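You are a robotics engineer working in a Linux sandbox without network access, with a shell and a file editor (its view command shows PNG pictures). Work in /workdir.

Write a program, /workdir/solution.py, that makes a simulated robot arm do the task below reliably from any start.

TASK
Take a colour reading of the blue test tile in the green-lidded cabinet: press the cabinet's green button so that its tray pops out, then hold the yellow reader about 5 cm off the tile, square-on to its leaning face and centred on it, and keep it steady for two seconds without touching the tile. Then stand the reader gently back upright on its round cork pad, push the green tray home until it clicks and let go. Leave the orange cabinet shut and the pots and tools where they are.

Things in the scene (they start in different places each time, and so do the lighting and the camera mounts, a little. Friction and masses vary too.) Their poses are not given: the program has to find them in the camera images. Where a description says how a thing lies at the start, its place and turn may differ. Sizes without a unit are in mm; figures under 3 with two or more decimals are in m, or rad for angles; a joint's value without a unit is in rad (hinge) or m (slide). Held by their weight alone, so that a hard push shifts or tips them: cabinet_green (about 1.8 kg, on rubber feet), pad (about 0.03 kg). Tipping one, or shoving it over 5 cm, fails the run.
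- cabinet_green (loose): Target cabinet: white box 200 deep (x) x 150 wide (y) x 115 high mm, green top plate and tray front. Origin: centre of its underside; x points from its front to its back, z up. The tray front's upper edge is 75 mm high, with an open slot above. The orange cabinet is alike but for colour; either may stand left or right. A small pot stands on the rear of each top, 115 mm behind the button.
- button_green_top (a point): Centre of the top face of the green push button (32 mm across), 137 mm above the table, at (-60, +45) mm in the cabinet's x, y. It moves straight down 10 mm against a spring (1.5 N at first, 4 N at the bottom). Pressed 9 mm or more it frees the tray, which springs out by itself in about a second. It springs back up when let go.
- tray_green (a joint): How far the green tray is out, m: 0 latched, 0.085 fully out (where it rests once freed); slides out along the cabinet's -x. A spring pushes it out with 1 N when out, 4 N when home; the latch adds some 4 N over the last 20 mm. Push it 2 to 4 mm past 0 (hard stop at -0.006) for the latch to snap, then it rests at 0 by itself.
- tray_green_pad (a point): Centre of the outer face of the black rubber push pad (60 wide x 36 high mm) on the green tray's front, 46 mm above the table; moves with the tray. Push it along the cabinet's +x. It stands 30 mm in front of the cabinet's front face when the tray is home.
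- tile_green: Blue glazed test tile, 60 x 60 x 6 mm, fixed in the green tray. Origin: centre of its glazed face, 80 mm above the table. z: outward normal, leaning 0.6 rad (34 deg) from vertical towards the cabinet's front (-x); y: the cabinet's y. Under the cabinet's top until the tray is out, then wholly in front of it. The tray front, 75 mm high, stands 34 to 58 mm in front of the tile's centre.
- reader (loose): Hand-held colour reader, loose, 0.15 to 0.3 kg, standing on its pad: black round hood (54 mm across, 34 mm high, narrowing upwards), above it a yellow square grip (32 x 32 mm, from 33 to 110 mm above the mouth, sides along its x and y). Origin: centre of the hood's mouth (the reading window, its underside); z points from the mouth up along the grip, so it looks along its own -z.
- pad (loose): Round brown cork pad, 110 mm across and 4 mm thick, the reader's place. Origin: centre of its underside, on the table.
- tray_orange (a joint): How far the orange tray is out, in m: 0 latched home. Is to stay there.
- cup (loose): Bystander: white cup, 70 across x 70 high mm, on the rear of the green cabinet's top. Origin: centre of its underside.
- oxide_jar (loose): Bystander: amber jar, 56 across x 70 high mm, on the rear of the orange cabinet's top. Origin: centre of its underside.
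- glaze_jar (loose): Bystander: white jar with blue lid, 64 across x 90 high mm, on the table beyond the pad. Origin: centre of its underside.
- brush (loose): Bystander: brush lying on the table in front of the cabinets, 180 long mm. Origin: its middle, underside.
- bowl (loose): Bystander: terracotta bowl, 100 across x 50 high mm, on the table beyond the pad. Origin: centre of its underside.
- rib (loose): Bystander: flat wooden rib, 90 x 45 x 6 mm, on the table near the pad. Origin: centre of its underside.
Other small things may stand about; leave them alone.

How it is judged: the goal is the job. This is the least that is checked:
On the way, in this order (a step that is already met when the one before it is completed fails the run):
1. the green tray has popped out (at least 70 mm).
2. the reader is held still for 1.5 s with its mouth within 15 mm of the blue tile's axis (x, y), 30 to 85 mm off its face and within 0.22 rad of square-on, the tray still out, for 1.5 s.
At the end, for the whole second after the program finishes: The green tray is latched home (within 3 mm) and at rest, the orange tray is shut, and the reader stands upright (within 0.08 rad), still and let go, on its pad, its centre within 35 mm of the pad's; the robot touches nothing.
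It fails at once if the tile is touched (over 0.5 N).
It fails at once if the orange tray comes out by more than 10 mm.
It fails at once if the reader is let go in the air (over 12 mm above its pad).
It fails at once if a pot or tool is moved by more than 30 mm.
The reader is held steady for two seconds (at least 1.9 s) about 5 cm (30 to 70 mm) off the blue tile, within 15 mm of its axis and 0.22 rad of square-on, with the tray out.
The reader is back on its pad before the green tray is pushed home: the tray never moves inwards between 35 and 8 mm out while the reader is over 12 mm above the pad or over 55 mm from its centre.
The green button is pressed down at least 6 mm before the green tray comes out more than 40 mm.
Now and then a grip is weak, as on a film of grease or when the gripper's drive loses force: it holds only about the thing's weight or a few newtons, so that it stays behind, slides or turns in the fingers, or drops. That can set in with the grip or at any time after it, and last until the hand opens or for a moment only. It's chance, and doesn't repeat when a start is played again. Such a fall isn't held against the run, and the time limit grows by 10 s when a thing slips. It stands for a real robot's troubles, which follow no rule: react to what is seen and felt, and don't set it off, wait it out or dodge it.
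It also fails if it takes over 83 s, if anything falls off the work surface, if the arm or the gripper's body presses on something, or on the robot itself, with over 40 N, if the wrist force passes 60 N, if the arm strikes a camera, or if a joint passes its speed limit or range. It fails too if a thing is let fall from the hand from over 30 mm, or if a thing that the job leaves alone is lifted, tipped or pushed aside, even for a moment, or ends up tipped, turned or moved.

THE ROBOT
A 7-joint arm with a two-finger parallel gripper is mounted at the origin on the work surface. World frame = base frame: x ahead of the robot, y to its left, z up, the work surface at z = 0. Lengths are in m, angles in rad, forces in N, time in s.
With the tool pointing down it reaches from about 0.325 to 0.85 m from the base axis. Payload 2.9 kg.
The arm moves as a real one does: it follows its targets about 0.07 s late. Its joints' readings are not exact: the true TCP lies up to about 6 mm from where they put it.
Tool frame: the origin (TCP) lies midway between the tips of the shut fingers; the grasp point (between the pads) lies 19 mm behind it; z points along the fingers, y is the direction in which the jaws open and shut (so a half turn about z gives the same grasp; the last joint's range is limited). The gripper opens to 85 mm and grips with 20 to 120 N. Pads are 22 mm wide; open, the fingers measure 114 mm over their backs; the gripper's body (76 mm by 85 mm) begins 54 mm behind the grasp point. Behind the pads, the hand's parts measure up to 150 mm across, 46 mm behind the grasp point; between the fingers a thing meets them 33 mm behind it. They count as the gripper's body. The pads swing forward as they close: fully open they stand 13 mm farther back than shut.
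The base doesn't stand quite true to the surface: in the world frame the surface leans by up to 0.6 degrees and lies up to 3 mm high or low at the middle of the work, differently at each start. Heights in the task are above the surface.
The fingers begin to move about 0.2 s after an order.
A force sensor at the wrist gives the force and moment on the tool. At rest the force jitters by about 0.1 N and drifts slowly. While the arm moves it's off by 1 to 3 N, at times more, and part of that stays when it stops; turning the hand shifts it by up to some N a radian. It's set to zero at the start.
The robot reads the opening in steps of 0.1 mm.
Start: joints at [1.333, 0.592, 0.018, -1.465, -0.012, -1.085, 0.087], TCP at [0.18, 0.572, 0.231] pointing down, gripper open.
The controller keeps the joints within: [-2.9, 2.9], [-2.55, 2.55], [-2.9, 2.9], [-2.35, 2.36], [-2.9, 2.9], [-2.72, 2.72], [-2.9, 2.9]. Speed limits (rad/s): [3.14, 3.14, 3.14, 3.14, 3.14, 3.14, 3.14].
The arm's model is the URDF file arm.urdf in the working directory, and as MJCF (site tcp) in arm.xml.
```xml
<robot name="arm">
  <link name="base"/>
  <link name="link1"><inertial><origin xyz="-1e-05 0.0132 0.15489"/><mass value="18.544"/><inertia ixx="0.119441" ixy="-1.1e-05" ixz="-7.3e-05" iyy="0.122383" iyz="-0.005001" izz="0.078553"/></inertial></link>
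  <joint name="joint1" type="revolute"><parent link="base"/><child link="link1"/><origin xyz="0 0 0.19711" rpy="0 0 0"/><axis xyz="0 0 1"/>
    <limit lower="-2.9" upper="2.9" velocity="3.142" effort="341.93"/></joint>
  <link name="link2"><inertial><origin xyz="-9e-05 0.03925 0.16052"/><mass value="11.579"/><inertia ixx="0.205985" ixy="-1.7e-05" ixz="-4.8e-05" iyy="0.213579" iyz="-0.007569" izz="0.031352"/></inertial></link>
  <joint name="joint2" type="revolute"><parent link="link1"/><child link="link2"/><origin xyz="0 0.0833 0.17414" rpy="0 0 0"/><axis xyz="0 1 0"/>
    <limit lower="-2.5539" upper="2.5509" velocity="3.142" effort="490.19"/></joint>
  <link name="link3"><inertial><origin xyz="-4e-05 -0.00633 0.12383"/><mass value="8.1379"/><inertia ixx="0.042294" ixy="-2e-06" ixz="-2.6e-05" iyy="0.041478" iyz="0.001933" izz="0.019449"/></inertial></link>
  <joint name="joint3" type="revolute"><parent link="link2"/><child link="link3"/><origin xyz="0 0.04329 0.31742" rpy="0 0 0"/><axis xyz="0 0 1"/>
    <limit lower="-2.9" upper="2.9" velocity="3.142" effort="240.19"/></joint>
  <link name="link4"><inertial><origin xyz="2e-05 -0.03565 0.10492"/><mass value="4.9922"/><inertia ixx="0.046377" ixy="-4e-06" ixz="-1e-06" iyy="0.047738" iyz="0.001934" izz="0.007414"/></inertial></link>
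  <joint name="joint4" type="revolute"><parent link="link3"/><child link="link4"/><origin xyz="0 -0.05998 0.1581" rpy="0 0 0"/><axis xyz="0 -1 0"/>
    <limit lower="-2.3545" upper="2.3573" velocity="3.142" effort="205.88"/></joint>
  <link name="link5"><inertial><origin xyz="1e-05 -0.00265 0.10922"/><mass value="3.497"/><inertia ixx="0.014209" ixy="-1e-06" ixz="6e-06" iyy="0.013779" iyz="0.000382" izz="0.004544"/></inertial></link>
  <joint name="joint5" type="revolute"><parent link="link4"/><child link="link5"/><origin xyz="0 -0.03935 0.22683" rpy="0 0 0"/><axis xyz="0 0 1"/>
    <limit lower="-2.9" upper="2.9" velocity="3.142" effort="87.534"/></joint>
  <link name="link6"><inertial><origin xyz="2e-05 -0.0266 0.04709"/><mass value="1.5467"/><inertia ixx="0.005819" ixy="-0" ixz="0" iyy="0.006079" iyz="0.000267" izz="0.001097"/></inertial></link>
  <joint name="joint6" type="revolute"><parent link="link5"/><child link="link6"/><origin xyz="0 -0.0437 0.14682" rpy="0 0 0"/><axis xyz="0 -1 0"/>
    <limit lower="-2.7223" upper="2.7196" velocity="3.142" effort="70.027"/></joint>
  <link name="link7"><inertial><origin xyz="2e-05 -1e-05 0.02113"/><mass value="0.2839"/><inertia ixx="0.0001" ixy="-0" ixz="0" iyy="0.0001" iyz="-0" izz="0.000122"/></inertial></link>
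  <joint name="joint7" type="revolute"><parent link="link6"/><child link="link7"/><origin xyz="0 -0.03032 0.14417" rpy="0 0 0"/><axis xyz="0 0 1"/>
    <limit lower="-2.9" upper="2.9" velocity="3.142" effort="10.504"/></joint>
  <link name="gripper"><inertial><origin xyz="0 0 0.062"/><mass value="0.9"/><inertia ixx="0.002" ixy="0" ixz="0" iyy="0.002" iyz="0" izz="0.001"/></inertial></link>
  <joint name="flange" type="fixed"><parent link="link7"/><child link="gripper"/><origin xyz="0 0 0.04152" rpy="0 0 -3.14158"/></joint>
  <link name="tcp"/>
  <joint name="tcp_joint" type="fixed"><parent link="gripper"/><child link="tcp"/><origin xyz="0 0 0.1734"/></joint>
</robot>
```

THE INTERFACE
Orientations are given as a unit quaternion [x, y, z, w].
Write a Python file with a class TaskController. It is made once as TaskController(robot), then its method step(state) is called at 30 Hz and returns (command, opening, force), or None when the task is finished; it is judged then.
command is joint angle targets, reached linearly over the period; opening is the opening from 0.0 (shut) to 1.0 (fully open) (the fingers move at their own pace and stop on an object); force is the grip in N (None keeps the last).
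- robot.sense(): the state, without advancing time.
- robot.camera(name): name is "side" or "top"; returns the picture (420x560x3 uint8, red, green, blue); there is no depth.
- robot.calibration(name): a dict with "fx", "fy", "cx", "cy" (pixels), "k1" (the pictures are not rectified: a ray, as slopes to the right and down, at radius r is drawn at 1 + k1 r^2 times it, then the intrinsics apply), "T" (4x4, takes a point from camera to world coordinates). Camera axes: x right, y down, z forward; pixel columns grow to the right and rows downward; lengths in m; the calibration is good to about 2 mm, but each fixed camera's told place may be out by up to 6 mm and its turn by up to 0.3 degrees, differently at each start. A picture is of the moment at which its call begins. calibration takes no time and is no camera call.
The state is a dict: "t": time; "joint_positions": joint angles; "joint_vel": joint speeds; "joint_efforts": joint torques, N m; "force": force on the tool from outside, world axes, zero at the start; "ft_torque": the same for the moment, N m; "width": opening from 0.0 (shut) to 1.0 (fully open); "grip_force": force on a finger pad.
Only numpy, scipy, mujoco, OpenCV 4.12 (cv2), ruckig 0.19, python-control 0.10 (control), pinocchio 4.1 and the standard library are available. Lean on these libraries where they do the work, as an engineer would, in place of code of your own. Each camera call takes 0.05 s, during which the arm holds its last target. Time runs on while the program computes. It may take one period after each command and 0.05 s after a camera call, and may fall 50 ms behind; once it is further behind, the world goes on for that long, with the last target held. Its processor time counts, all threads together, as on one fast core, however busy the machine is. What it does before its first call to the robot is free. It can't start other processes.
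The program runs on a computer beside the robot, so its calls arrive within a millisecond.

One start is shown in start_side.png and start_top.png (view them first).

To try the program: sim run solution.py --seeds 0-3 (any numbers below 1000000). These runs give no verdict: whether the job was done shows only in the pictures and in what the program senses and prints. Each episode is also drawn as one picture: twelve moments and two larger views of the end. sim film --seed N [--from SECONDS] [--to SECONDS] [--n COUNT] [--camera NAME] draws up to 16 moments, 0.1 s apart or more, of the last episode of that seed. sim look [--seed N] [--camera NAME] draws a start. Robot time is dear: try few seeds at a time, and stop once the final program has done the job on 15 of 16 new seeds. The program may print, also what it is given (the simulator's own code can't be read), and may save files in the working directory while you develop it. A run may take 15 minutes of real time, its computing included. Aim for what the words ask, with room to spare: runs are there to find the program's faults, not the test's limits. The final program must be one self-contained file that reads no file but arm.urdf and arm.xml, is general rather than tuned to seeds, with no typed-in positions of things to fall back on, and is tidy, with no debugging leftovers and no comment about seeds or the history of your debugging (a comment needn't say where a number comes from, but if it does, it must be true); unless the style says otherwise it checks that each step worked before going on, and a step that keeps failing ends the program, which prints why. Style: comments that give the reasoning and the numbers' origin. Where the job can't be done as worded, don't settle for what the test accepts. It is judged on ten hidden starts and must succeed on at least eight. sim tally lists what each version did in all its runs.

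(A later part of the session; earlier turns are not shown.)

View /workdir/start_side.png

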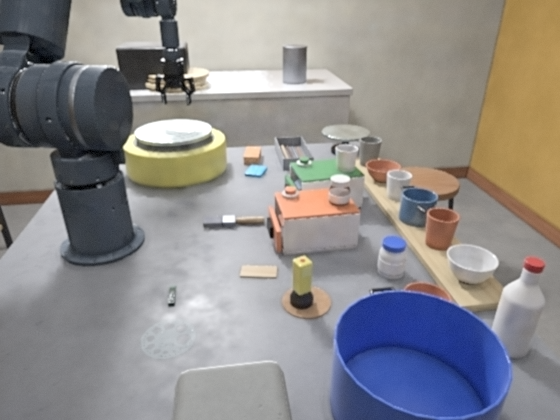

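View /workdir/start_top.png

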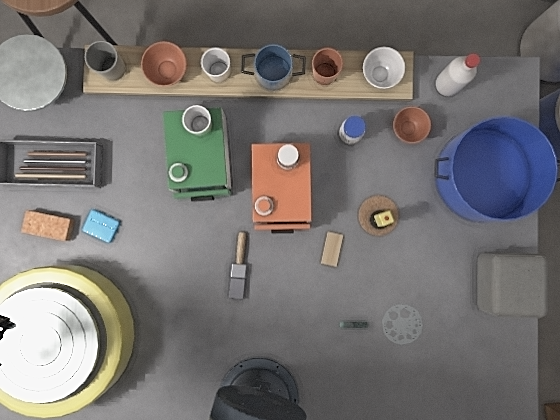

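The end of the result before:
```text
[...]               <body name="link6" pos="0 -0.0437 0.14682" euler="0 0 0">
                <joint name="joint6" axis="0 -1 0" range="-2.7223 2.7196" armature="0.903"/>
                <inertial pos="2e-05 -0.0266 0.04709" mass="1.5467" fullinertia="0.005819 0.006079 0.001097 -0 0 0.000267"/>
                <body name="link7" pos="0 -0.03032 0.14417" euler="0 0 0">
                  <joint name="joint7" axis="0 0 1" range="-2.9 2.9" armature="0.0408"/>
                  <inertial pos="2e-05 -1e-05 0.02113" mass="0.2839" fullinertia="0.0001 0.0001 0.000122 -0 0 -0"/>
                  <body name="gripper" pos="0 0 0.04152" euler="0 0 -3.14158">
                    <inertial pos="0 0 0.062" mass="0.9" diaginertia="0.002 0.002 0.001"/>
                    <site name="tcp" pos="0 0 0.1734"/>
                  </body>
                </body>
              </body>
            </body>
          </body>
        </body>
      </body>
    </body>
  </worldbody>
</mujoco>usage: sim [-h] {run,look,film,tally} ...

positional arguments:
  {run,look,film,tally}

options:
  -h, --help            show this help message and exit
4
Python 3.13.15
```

```bash
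cd /workdir; for c in run look film tally; do sim $c --help; done; ls pics; for s in 1 2 3 4 5 6; do sim look --seed $s; done; ls -la . pics
```

```text
usage: sim run [-h] [--seeds SEEDS] [--film] program

positional arguments:
  program

options:
  -h, --help     show this help message and exit
  --seeds SEEDS
  --film
usage: sim look [-h] [--seed SEED] [--camera CAMERA]

options:
  -h, --help       show this help message and exit
  --seed SEED
  --camera CAMERA
usage: sim film [-h] [--seed SEED] [--from START] [--to STOP] [--n N]
                [--camera CAMERA]

options:
  -h, --help       show this help message and exit
  --seed SEED
  --from START
  --to STOP
  --n N
  --camera CAMERA
usage: sim tally [-h] [program]

positional arguments:
  program

options:
  -h, --help  show this help message and exit
picture: /workdir/pics/look_1.png
picture: /workdir/pics/look_2.png
picture: /workdir/pics/look_3.png
picture: /workdir/pics/look_4.png
picture: /workdir/pics/look_5.png
picture: /workdir/pics/look_6.png
.:
total 640
drwxr-xr-x  3 agent agent   4096 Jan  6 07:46 .
drwxr-xr-x 23 root  root    4096 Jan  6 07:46 ..
-rw-r--r--  1 agent agent   3506 Jan  1  1970 arm.urdf
-rw-r--r--  1 agent agent   2439 Jan  1  1970 arm.xml
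drwxr-xr-x  2 agent agent   4096 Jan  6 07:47 pics
-rw-r--r--  1 agent agent 294174 Jan  1  1970 start_side.png
-rw-r--r--  1 agent agent 337065 Jan  1  1970 start_top.png

pics:
total 1716
drwxr-xr-x 2 agent agent   4096 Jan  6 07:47 .
drwxr-xr-x 3 agent agent   4096 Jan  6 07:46 ..
-rw-r--r-- 1 agent agent 286669 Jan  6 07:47 look_1.png
-rw-r--r-- 1 agent agent 297261 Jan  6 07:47 look_2.png
-rw-r--r-- 1 agent agent 292541 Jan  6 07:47 look_3.png
-rw-r--r-- 1 agent agent 285504 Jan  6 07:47 look_4.png
-rw-r--r-- 1 agent agent 293329 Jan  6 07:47 look_5.png
-rw-r--r-- 1 agent agent 285443 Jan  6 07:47 look_6.png
```

```bash
cd /workdir; mkdir -p dev; cat > dev/grab.py <<'E'
import numpy as np, pickle, time, os
class TaskController:
    def __init__(s, robot):
        s.r=robot
    def step(s, st):
        d={'st':st}
        for n in('top','side'):
            d[n]=[s.r.camera(n) for _ in range(3)]; d['c'+n]=s.r.calibration(n)
        print(st, d['ctop'], d['cside'])
        pickle.dump(d,open('/workdir/dev/g_%d.pkl'%(time.time()*1000),'wb'))
        return None
E
sim run dev/grab.py --seeds 0-3; ls dev pics
```

View /workdir/pics/look_1.png

```text
seed 0: ran (1.6 s)
  peaks (forces smoothed over 0.04 s; joint_speed as a share of its limit): {'wrist_N': 0.15, 'joint_speed': 0.0}
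  printed:
    {'t': 0.0, 'joint_positions': array([ 1.33259832,  0.59200928,  0.01996931, -1.47129363, -0.01051106,
           -1.08491037,  0.08722107]), 'joint_vel': array([-0.00578895, -0.00139169, -0.00433974,  0.00052214, -0.00072035,
            0.00043109,  0.00017503]), 'joint_efforts': array([-3.00338176e-01, -1.26952168e+02, -7.13779237e+00,  2.26398412e+01,
           -1.77822492e+00, -1.57956848e-02,  3.20819122e-02]), 'force': array([0., 0., 0.]), 'ft_torque': array([-0.00249847, -0.0016161 , -0.00375809]), 'grip_force': 0.0, 'width': 1.000117096018735} {'fx': 540.5906913147907, 'fy': 540.5906913147907, 'cx': 277.42335617254616, 'cy': 218.00229355078315, 'k1': 0.042879033081038125, 'T': array([[-0.00735489, -0.99755519,  0.06949491,  0.41542778],
           [-0.99996476,  0.00761833,  0.00352652, -0.05564527],
           [-0.00404734, -0.06946653, -0.99757607,  1.47471068],
           [ 0.        ,  0.        ,  0.        ,  1.        ]])} {'fx': 425.4723662564398, 'fy': 425.4723662564398, 'cx': 283.3079214393161, 'cy': 206.19277091433014, 'k1': 0.0054611379086997305, 'T': array([[ 0.98675443, -0.06387697,  0.14911546,  0.34306795],
           [-0.16205959, -0.4291709 ,  0.88856571, -1.06371234],
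           [ 0.00723713, -0.90096175, -0.43383816,  0.60184783],
           [ 0.        ,  0.        ,  0.        ,  1.        ]])}
seed 1: ran (1.6 s)
  peaks (forces smoothed over 0.04 s; joint_speed as a share of its limit): {'wrist_N': 0.15, 'joint_speed': 0.0}
  printed:
    {'t': 0.0, 'joint_positions': array([ 1.3327413 ,  0.59202103,  0.01998184, -1.47133892, -0.01048841,
           -1.08489413,  0.08719422]), 'joint_vel': array([-0.00571342, -0.00096266, -0.00326449,  0.00093602, -0.00065271,
            0.00069443,  0.00038475]), 'joint_efforts': array([-7.68612194e-01, -1.26310191e+02, -7.22143547e+00,  2.27943455e+01,
           -1.77279543e+00,  2.27575345e-02,  3.16079524e-02]), 'force': array([0., 0., 0.]), 'ft_torque': array([ 0.00370852, -0.00848493,  0.00251035]), 'grip_force': 0.0, 'width': 1.000117096018735} {'fx': 540.5906913147907, 'fy': 540.5906913147907, 'cx': 277.42335617254616, 'cy': 218.00229355078315, 'k1': 0.042879033081038125, 'T': array([[-2.01677007e-02, -9.97378914e-01,  6.94878892e-02,
             4.10038133e-01],
           [-9.99793990e-01,  2.02780247e-02,  8.82575594e-04,
            -3.60455975e-02],
           [-2.28933942e-03, -6.94557745e-02, -9.97582405e-01,
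             1.49384053e+00],
           [ 0.00000000e+00,  0.00000000e+00,  0.00000000e+00,
             1.00000000e+00]])} {'fx': 425.4723662564398, 'fy': 425.4723662564398, 'cx': 283.3079214393161, 'cy': 206.19277091433014, 'k1': 0.0054611379086997305, 'T': array([[ 0.98363867, -0.10935734,  0.14316403,  0.34766789],
           [-0.17709466, -0.44116076,  0.87978103, -1.0456778 ],
           [-0.03305216, -0.89074023, -0.45330938,  0.62098445],
           [ 0.        ,  0.        ,  0.        ,  1.        ]])}
seed 2: ran (1.6 s)
  peaks (forces smoothed over 0.04 s; joint_speed as a share of its limit): {'wrist_N': 0.7, 'joint_speed': 0.0}
  printed:
    {'t': 0.0, 'joint_positions': array([ 1.33255382,  0.60223844,  0.02005466, -1.47148318, -0.01048098,
           -1.08485962,  0.08720323]), 'joint_vel': array([-0.00897086, -0.00221002, -0.00741501,  0.00149341, -0.00274905,
            0.00013151,  0.00046259]), 'joint_efforts': array([-1.10423365e-01, -8.26075193e+01, -7.25259040e+00,  2.24470527e+01,
           -1.75142194e+00, -5.33580002e-02, -5.53951510e-03]), 'force': array([0., 0., 0.]), 'ft_torque': array([ 0.00093398,  0.00487263, -0.00265382]), 'grip_force': 0.0, 'width': 1.000117096018735} {'fx': 540.5906913147907, 'fy': 540.5906913147907, 'cx': 277.42335617254616, 'cy': 218.00229355078315, 'k1': 0.042879033081038125, 'T': array([[ 0.01457772, -0.9969621 ,  0.07651184,  0.40645995],
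           [-0.99978567, -0.01565839, -0.01354332, -0.03030351],
           [ 0.01470023, -0.07629801, -0.99697669,  1.49779014],
           [ 0.        ,  0.        ,  0.        ,  1.        ]])} {'fx': 425.4723662564398, 'fy': 425.4723662564398, 'cx': 283.3079214393161, 'cy': 206.19277091433014, 'k1': 0.0054611379086997305, 'T': array([[ 0.98437655, -0.07052147,  0.16133672,  0.33768745],
           [-0.17560847, -0.4599519 ,  0.87040561, -1.0465049 ],
           [ 0.01282485, -0.88513896, -0.46515003,  0.63314926],
           [ 0.        ,  0.        ,  0.        ,  1.        ]])}
seed 3: ran (1.6 s)
  peaks (forces smoothed over 0.04 s; joint_speed as a share of its limit): {'wrist_N': 0.13, 'joint_speed': 0.0}
  printed:
    {'t': 0.0, 'joint_positions': array([ 1.33247443,  0.59203563,  0.01987457, -1.46511562, -0.01050231,
           -1.08490173,  0.08720763]), 'joint_vel': array([-4.56663460e-03, -1.24023406e-04, -3.40498422e-03,  5.85268288e-04,
           -7.94763683e-04, -5.04930341e-04, -5.90069445e-05]), 'joint_efforts': array([ 6.43062827e-01, -1.26948206e+02, -6.85467572e+00,  3.98578734e+01,
           -1.74543417e+00,  2.83250506e-02,  3.87610101e-02]), 'force': array([0., 0., 0.]), 'ft_torque': array([-0.00246818, -0.00343122, -0.00524693]), 'grip_force': 0.0, 'width': 1.000117096018735} {'fx': 540.5906913147907, 'fy': 540.5906913147907, 'cx': 277.42335617254616, 'cy': 218.00229355078315, 'k1': 0.042879033081038125, 'T': array([[ 0.0234896 , -0.99799123,  0.05883663,  0.40725775],
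           [-0.99968022, -0.02289657,  0.01073328, -0.04101937],
           [-0.00936457, -0.05906994, -0.99820992,  1.49613363],
           [ 0.        ,  0.        ,  0.        ,  1.        ]])} {'fx': 425.4723662564398, 'fy': 425.4723662564398, 'cx': 283.3079214393161, 'cy': 206.19277091433014, 'k1': 0.0054611379086997305, 'T': array([[ 0.98490766, -0.05818217,  0.16300842,  0.3165384 ],
           [-0.17198968, -0.43457386,  0.88406171, -1.03822399],
           [ 0.01940256, -0.89875492, -0.43802185,  0.59848116],
           [ 0.        ,  0.        ,  0.        ,  1.        ]])}
4 run
dev:
g_1799221668656.pkl
g_1799221668680.pkl
g_1799221668875.pkl
g_1799221669674.pkl
grab.py

pics:
look_1.png
look_2.png
look_3.png
look_4.png
look_5.png
look_6.png
```

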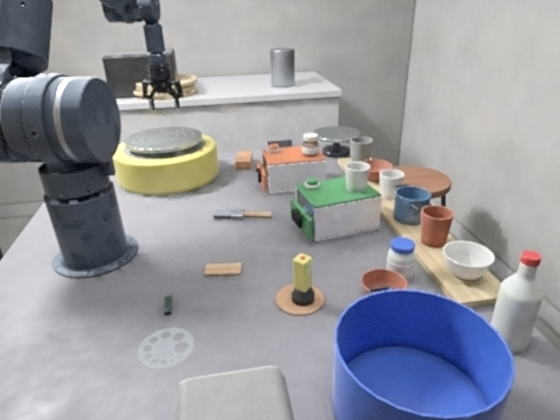

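```bash
cd /workdir; mkdir -p dev/looks; for s in $(seq 0 11); do for c in top side; do sim look --seed $s --camera $c | tail -1 >/tmp/o; cp $(cut -d' ' -f2 /tmp/o) dev/looks/${c}_$s.png; done; done; cat /tmp/o; python3 -c "
import cv2,numpy as np
for c in('top','side'):
  im=[cv2.imread(f'dev/looks/{c}_{s}.png') for s in range(12)]
  cv2.imwrite(f'dev/m_{c}.png',np.vstack([np.hstack(im[i*3:i*3+3]) for i in range(4)]))
"
```

View /workdir/dev/m_top.png

View /workdir/dev/m_side.png

```text
picture: /workdir/pics/look_30.png
```

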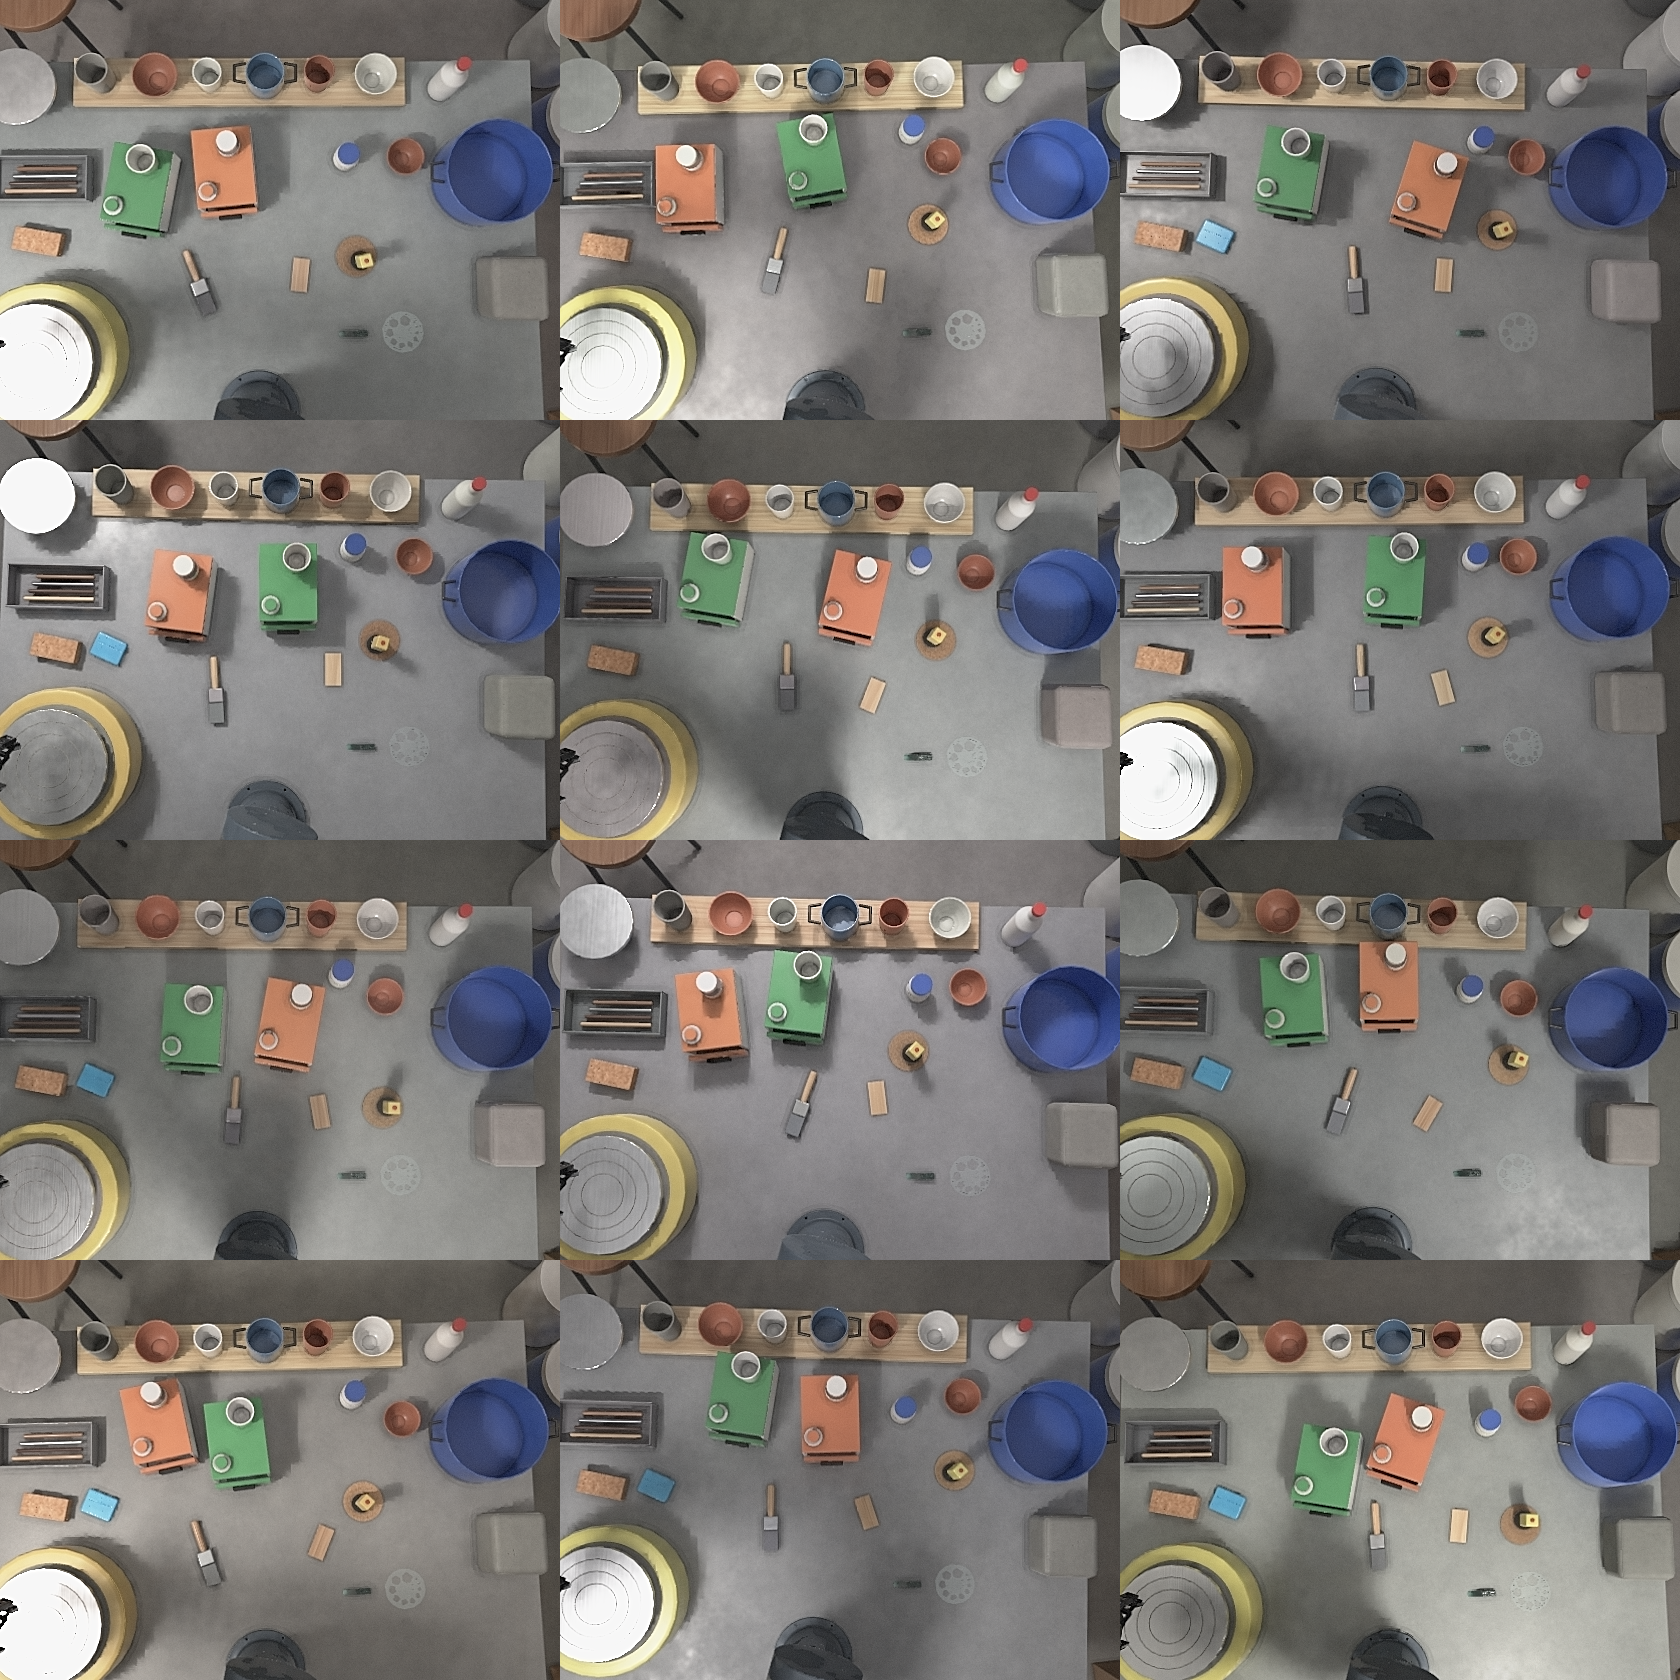

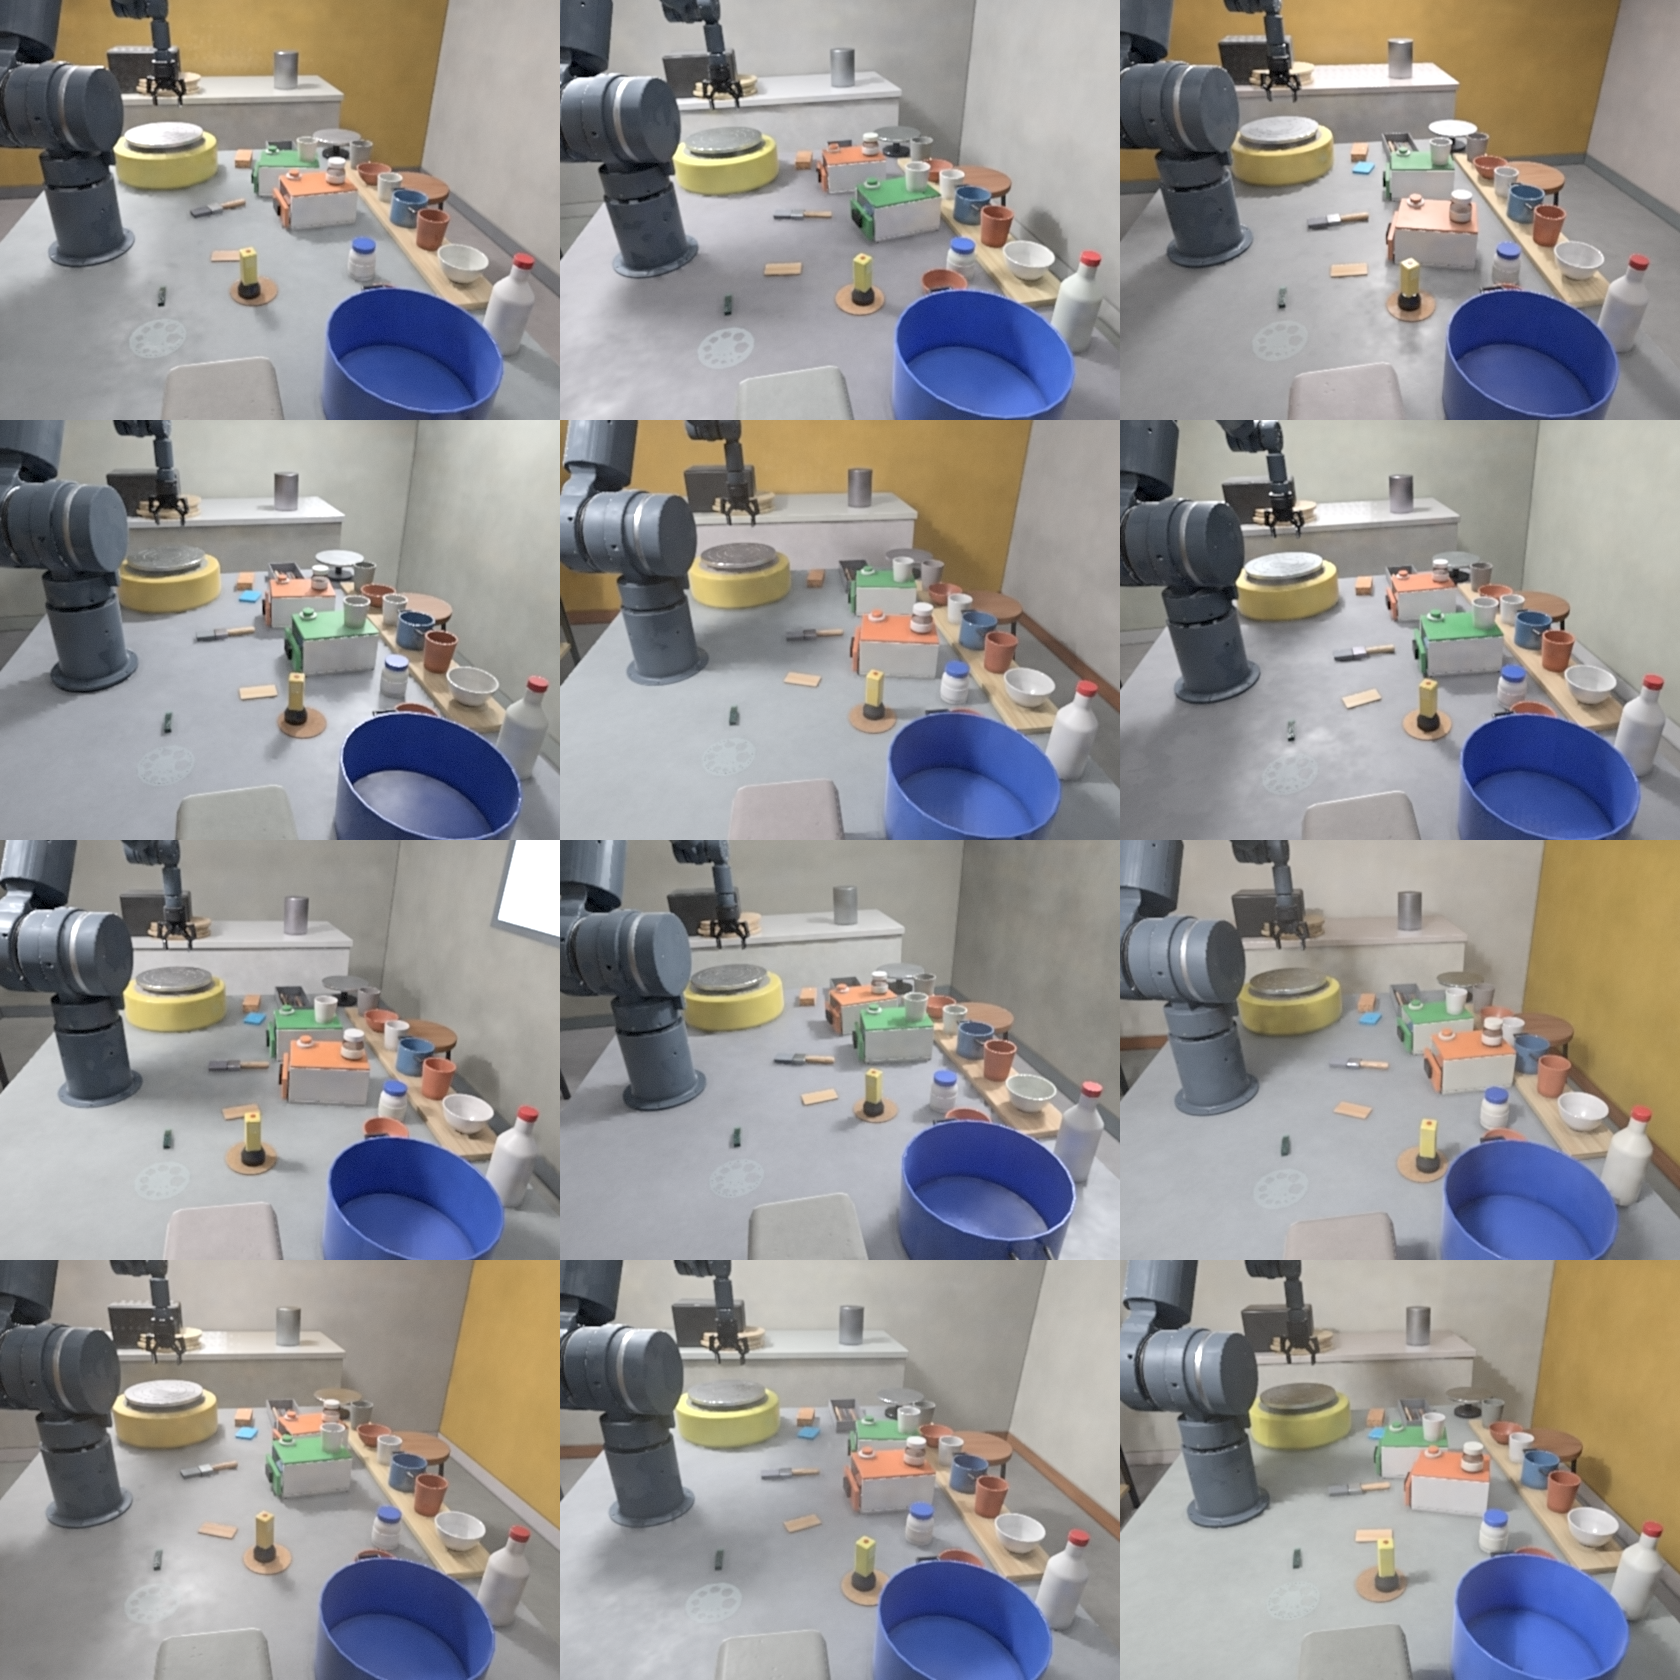

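```bash
cd /workdir; cat > dev/z.py <<'E'
import pickle,glob,cv2,numpy as np
rows=[]
for f in sorted(glob.glob('dev/g_*.pkl')):
    d=pickle.load(open(f,'rb'))
    print(d['ctop']['T'][:3,3], np.std(d['top'][0].astype(float)-d['top'][1]))
    t=d['top'][0][105:295,90:410]; s=d['side'][0][135:325,225:395]
    rows.append(cv2.resize(np.hstack([t,s]),None,fx=4,fy=4,interpolation=cv2.INTER_CUBIC)[...,::-1])
cv2.imwrite('dev/z0.png',np.vstack(rows[:2]));cv2.imwrite('dev/z1.png',np.vstack(rows[2:]))
E
python3 dev/z.py
```

View /workdir/dev/z0.png

View /workdir/dev/z1.png

```text
[ 0.40725775 -0.04101937  1.49613363] 3.168501716543588
[ 0.40645995 -0.03030351  1.49779014] 3.287767293393832
[ 0.41003813 -0.0360456   1.49384053] 3.0476072796777998
[ 0.41542778 -0.05564527  1.47471068] 3.1472104870548767
```

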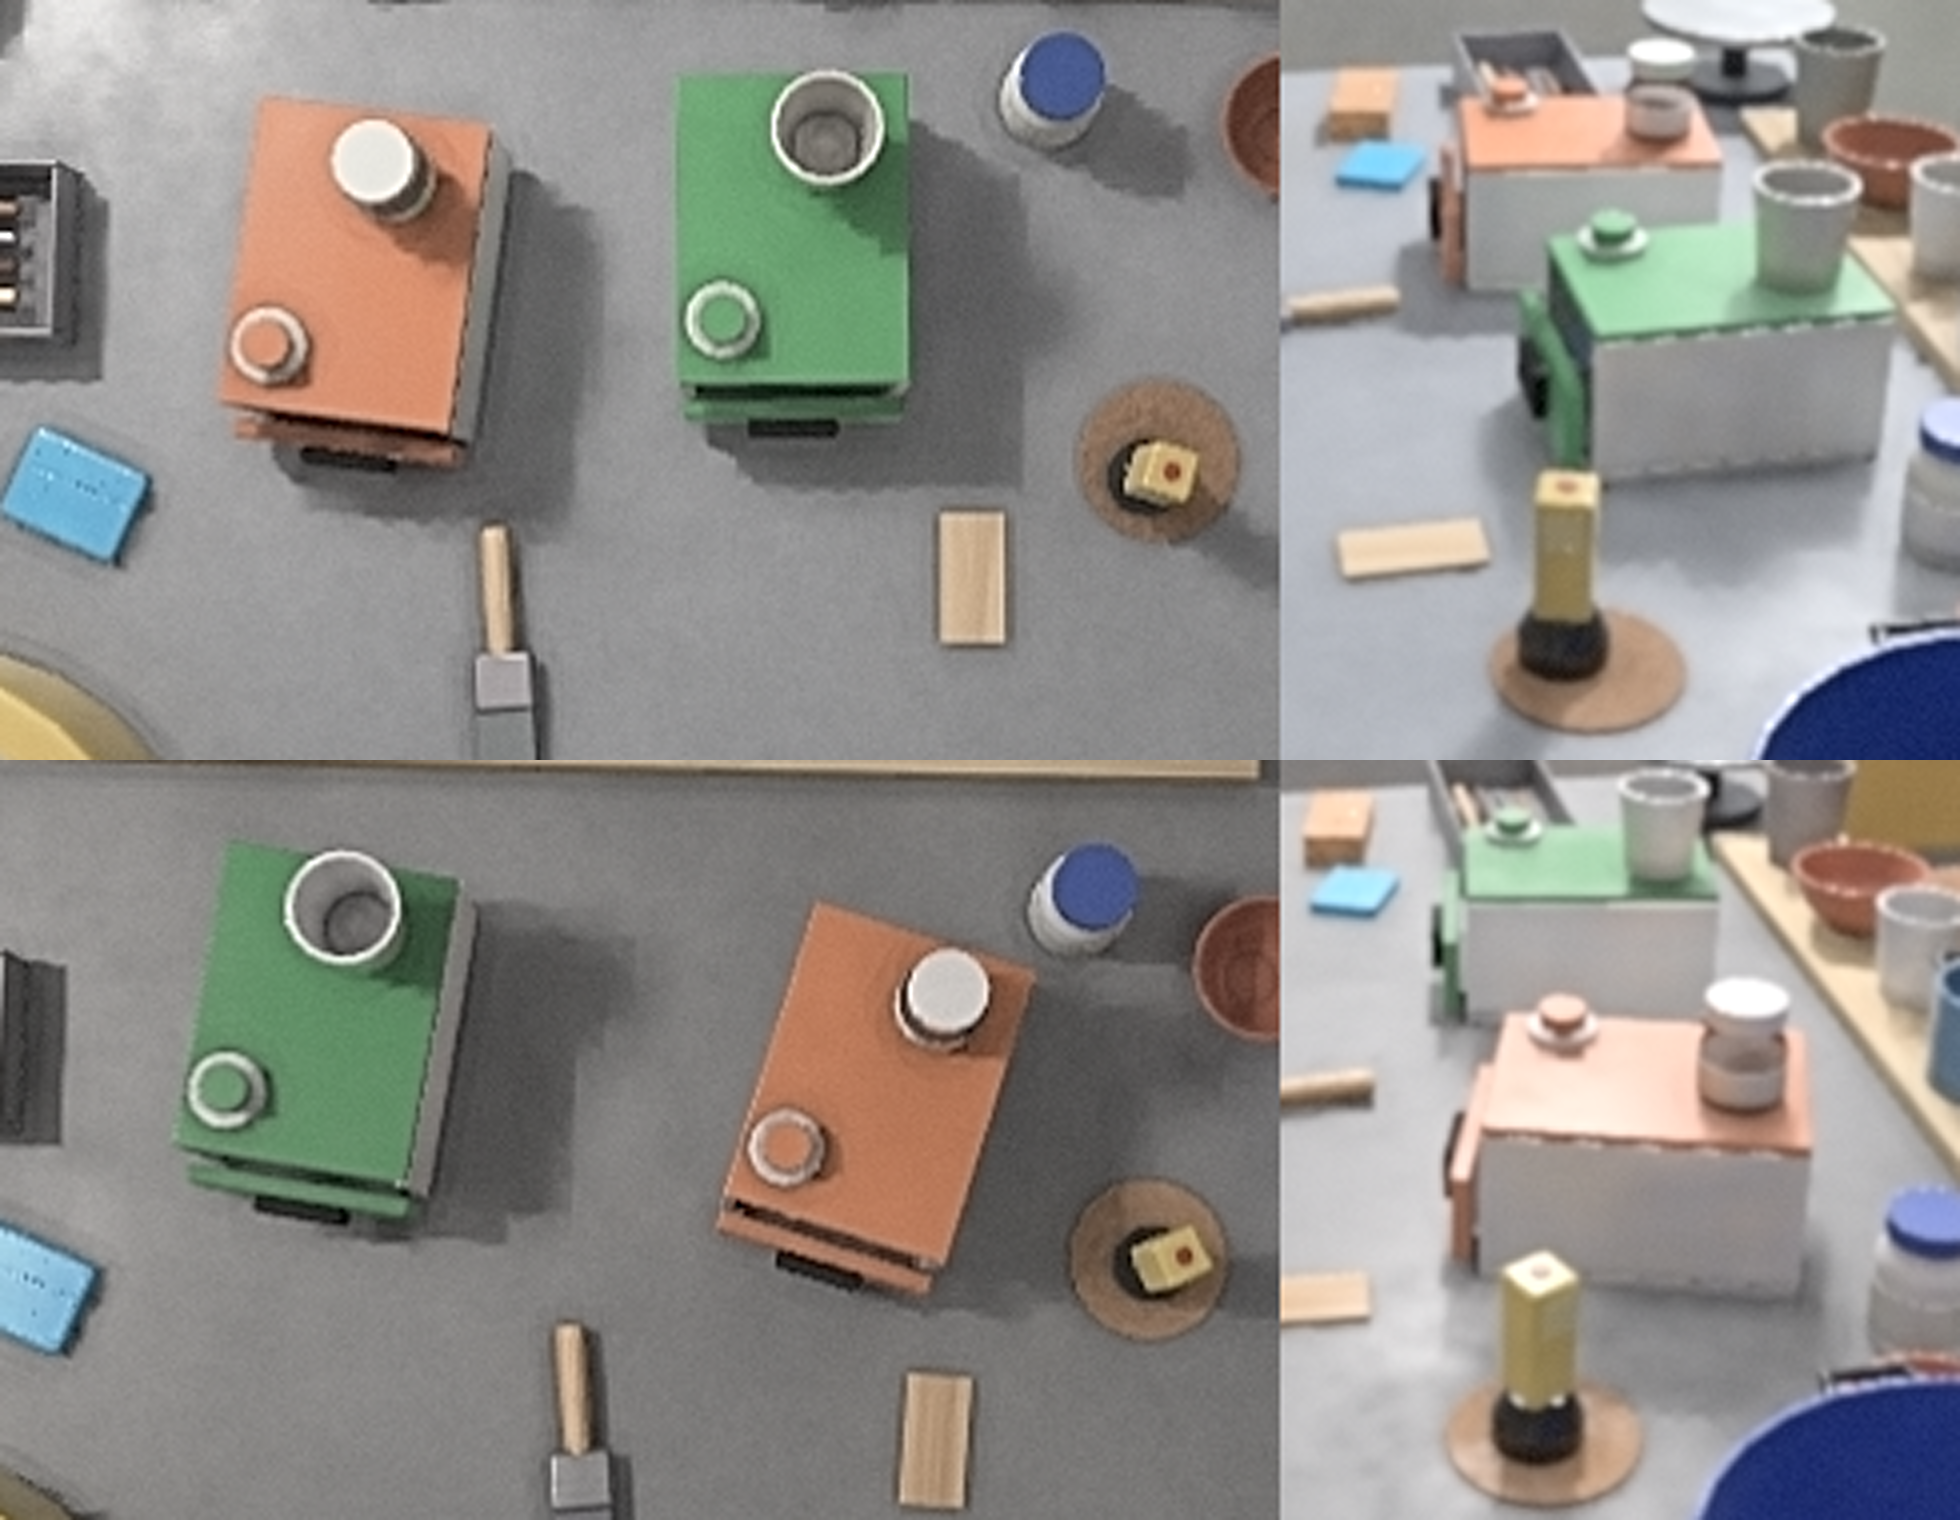

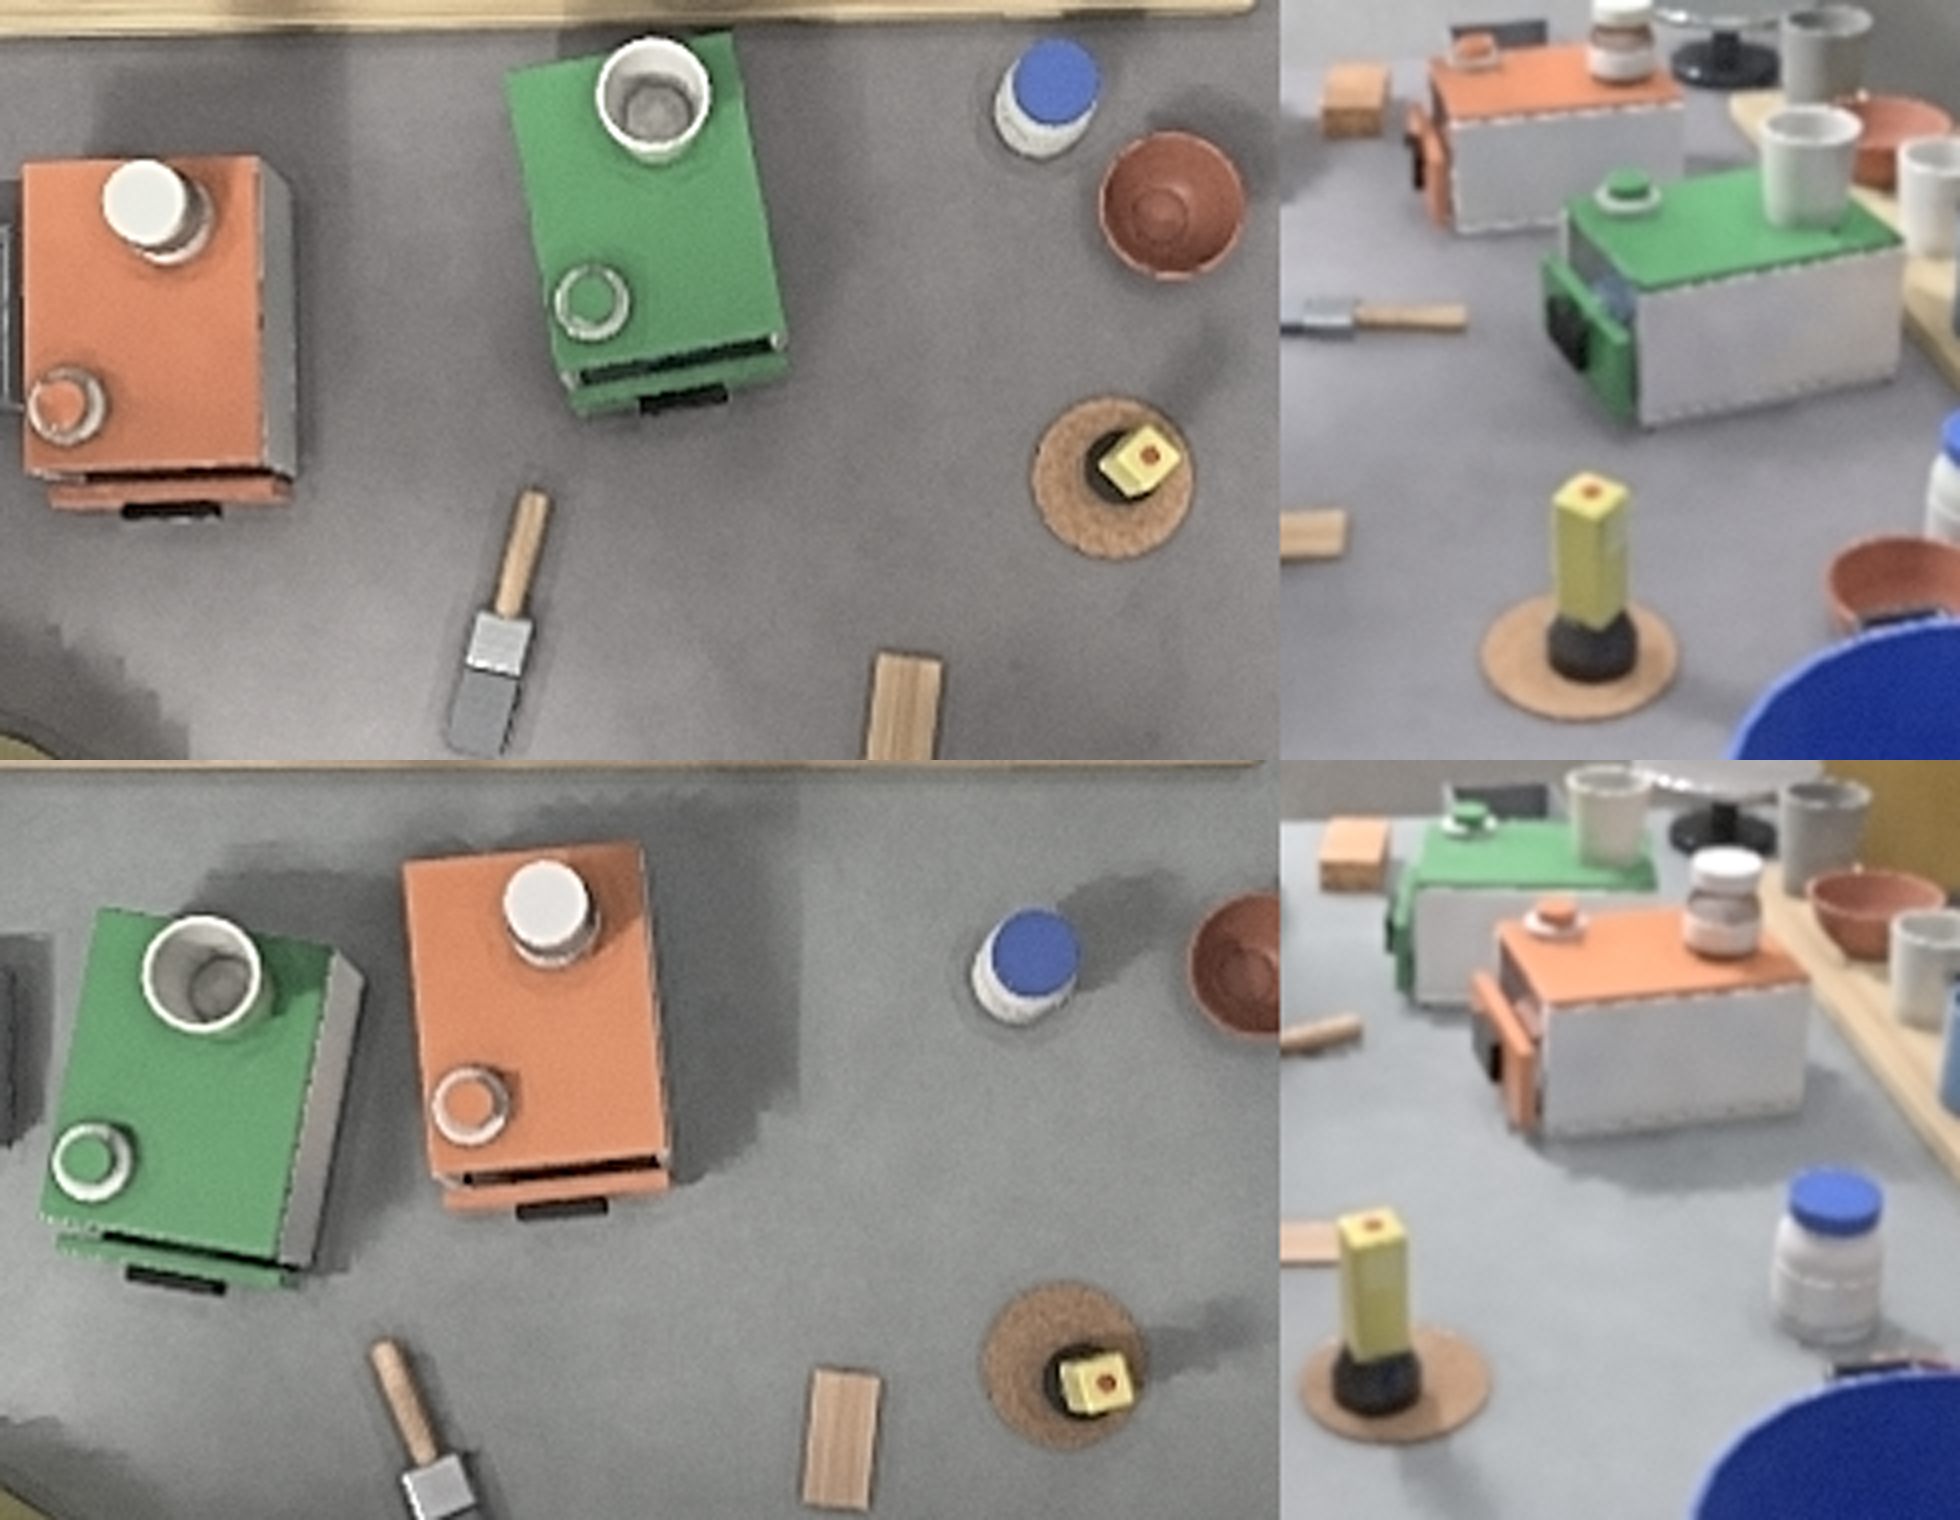

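```bash
cd /workdir; cat > dev/base.py <<'E'
import numpy as np, cv2, mujoco
from scipy.spatial.transform import Rotation as Rot
from scipy.optimize import least_squares
class Cam:
    def __init__(s,c):
        s.f=np.array([c['fx'],c['fy']]); s.c=np.array([c['cx'],c['cy']]); s.k=c['k1']; T=np.array(c['T']); s.R=T[:3,:3]; s.p=T[:3,3].copy()
    def project(s,P):
        q=(np.asarray(P)-s.p)@s.R; u=q[...,:2]/q[...,2:]
        return u*(1+s.k*(u*u).sum(-1,keepdims=True))*s.f+s.c
    def ray(s,uv):
        d=(np.asarray(uv,float)-s.c)/s.f; u=d
        for _ in range(4): u=d/(1+s.k*(u*u).sum(-1,keepdims=True))
        return np.concatenate([u,np.ones_like(u[...,:1])],-1)@s.R.T
    def at(s,uv,z):
        r=s.ray(uv); return s.p+r*(z-s.p[2])/r[...,2:]
def Rz(a): return Rot.from_rotvec([0,0,a]).as_matrix()
def Ry(a): return Rot.from_rotvec([0,a,0]).as_matrix()
def Rx(a): return Rot.from_rotvec([a,0,0]).as_matrix()
m=mujoco.MjModel.from_xml_path('/workdir/arm.xml'); d=mujoco.MjData(m)
def fk(q):
    d.qpos[:]=q; mujoco.mj_kinematics(m,d); return d.site_xpos[0].copy(), d.site_xmat[0].reshape(3,3).copy()
def ik(p,R,q,n=50):
    q=np.array(q,float); J=np.zeros((6,7))
    for _ in range(n):
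        p0,R0=fk(q); mujoco.mj_comPos(m,d); mujoco.mj_jacSite(m,d,J[:3],J[3:],0)
        e=np.r_[p-p0,Rot.from_matrix(R@R0.T).as_rotvec(),-q[2]]
        if abs(e).max()<1e-5: break
        A=np.vstack([J,np.eye(7)[2]])
        dq=np.linalg.solve(A.T@A+1e-5*np.eye(7),A.T@e); q+=dq*min(1,0.3/abs(dq).max())
    return q,abs(e).max()
def crude(img,cam):
    h=cv2.cvtColor(cv2.GaussianBlur(img,(3,3),0),cv2.COLOR_RGB2HSV)
    g=cv2.inRange(h,(50,70,50),(80,255,255)); n,l,st,ce=cv2.connectedComponentsWithStats(g); i=1+st[1:,4].argmax()
    P=cam.at(np.argwhere(l==i)[:,::-1],0.115)[:,:2]; (c,s,a)=cv2.minAreaRect((P*1000).astype('f4'))
    a=(np.radians(a)+np.pi/4)%(np.pi/2)-np.pi/4
    L=P@Rz(a)[:2,:2]; o=Rz(a)[:2,:2]@[L[:,0].max()-0.099,L[:,1].max()-0.074]
    y=cv2.inRange(h,(22,80,110),(36,255,255)); y=cv2.morphologyEx(y,cv2.MORPH_OPEN,np.ones((2,2))); n,l,st,ce=cv2.connectedComponentsWithStats(y)
    c=[i for i in range(1,n) if 60<st[i,4]<400 and st[i,0]>200 and st[i,1]>150]
    return o,a,[cam.at(ce[i],0.095).round(3) for i in c]
E
python3 - <<'E'
import sys; sys.path.insert(0,'dev')
from base import *; import pickle,glob
q0=[1.333,0.592,0.018,-1.465,-0.012,-1.085,0.087]
print(fk(q0))
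D=pickle.load(open(sorted(glob.glob('dev/g_*'))[2],'rb')); cam=Cam(D['ctop'])
for s in range(12):
    o,a,r=crude(cv2.imread(f'dev/looks/top_{s}.png')[...,::-1].copy(),cam)
    out=[]
    for lean in(0.6,0.3,0.15,0):
        n=Rz(a)@[-np.sin(.6),0,np.cos(.6)]; g=np.r_[o,0]+Rz(a)@[-.157,0,.08]+n*(.05+.08)
        R=Rz(a)@Ry(-lean)@np.diag([-1,1,-1.]); q,e=ik(g+.019*R[:,2],R,[0.2,0.3,0,-1.9,0,-1,0]); out.append(round(q[3],2))
    print(s,o.round(3),round(a,2),r,out,q.round(2))
E
```

```text
(array([0.18010829, 0.57222412, 0.23124038]), array([[ 2.99592381e-01,  9.54067172e-01,  4.86654644e-04],
       [ 9.54067262e-01, -2.99592195e-01, -4.20542131e-04],
       [-2.55427509e-04,  5.90292482e-04, -9.99999793e-01]]))
0 [0.596 0.323] -0.19 [array([ 0.391, -0.257,  0.095])] [np.float64(-2.24), np.float64(-2.03), np.float64(-1.9), np.float64(-1.78)] [ 0.87  0.54  0.   -1.78  0.   -0.83 -2.09]
1 [0.666 0.026] 0.16 [array([ 0.497, -0.289,  0.095])] [np.float64(-2.35), np.float64(-2.26), np.float64(-2.14), np.float64(-2.01)] [ 0.08  0.41  0.   -2.01 -0.   -0.72 -3.23]
2 [0.637 0.239] -0.18 [] [np.float64(-2.4), np.float64(-2.15), np.float64(-1.99), np.float64(-1.85)] [ 0.69  0.5   0.   -1.85  0.   -0.8  -2.27]
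3 [ 0.647 -0.067] -0.02 [] [np.float64(-2.41), np.float64(-2.32), np.float64(-2.19), np.float64(-2.06)] [-0.04  0.38 -0.   -2.06 -0.   -0.7  -3.16]
4 [0.671 0.28 ] -0.19 [] [np.float64(-2.24), np.float64(-1.98), np.float64(-1.83), np.float64(-1.68)] [ 0.71  0.59  0.   -1.68  0.   -0.87 -2.23]
5 [ 0.665 -0.032] -0.09 [] [np.float64(-2.48), np.float64(-2.35), np.float64(-2.17), np.float64(-2.02)] [ 0.08  0.4   0.   -2.02 -0.   -0.72 -2.97]
6 [0.596 0.181] -0.07 [] [np.float64(-2.66), np.float64(-2.43), np.float64(-2.23), np.float64(-2.07)] [ 0.61  0.37  0.   -2.07 -0.   -0.7  -2.46]
7 [0.645 0.065] -0.16 [] [np.float64(-2.64), np.float64(-2.41), np.float64(-2.19), np.float64(-2.03)] [ 0.35  0.39  0.   -2.03  0.   -0.71 -2.63]
8 [0.677 0.234] 0.07 [array([ 0.494, -0.345,  0.095])] [np.float64(-2.49), np.float64(-2.21), np.float64(-2.01), np.float64(-1.84)] [ 0.55  0.5   0.   -1.84  0.   -0.8  -2.66]
9 [0.607 0.065] 0.1 [] [np.float64(-2.59), np.float64(-2.49), np.float64(-2.31), np.float64(-2.17)] [ 0.23  0.32  0.   -2.17  0.   -0.66 -3.01]
10 [0.723 0.209] -0.17 [array([ 0.518, -0.348,  0.095])] [np.float64(-2.31), np.float64(-2.01), np.float64(-1.83), np.float64(-1.67)] [ 0.55  0.59 -0.   -1.67  0.   -0.88 -2.42]
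11 [0.538 0.148] -0.17 [array([ 0.392, -0.374,  0.095])] [np.float64(-2.74), np.float64(-2.54), np.float64(-2.36), np.float64(-2.21)] [ 0.67  0.29  0.   -2.21  0.   -0.64 -2.31]
```

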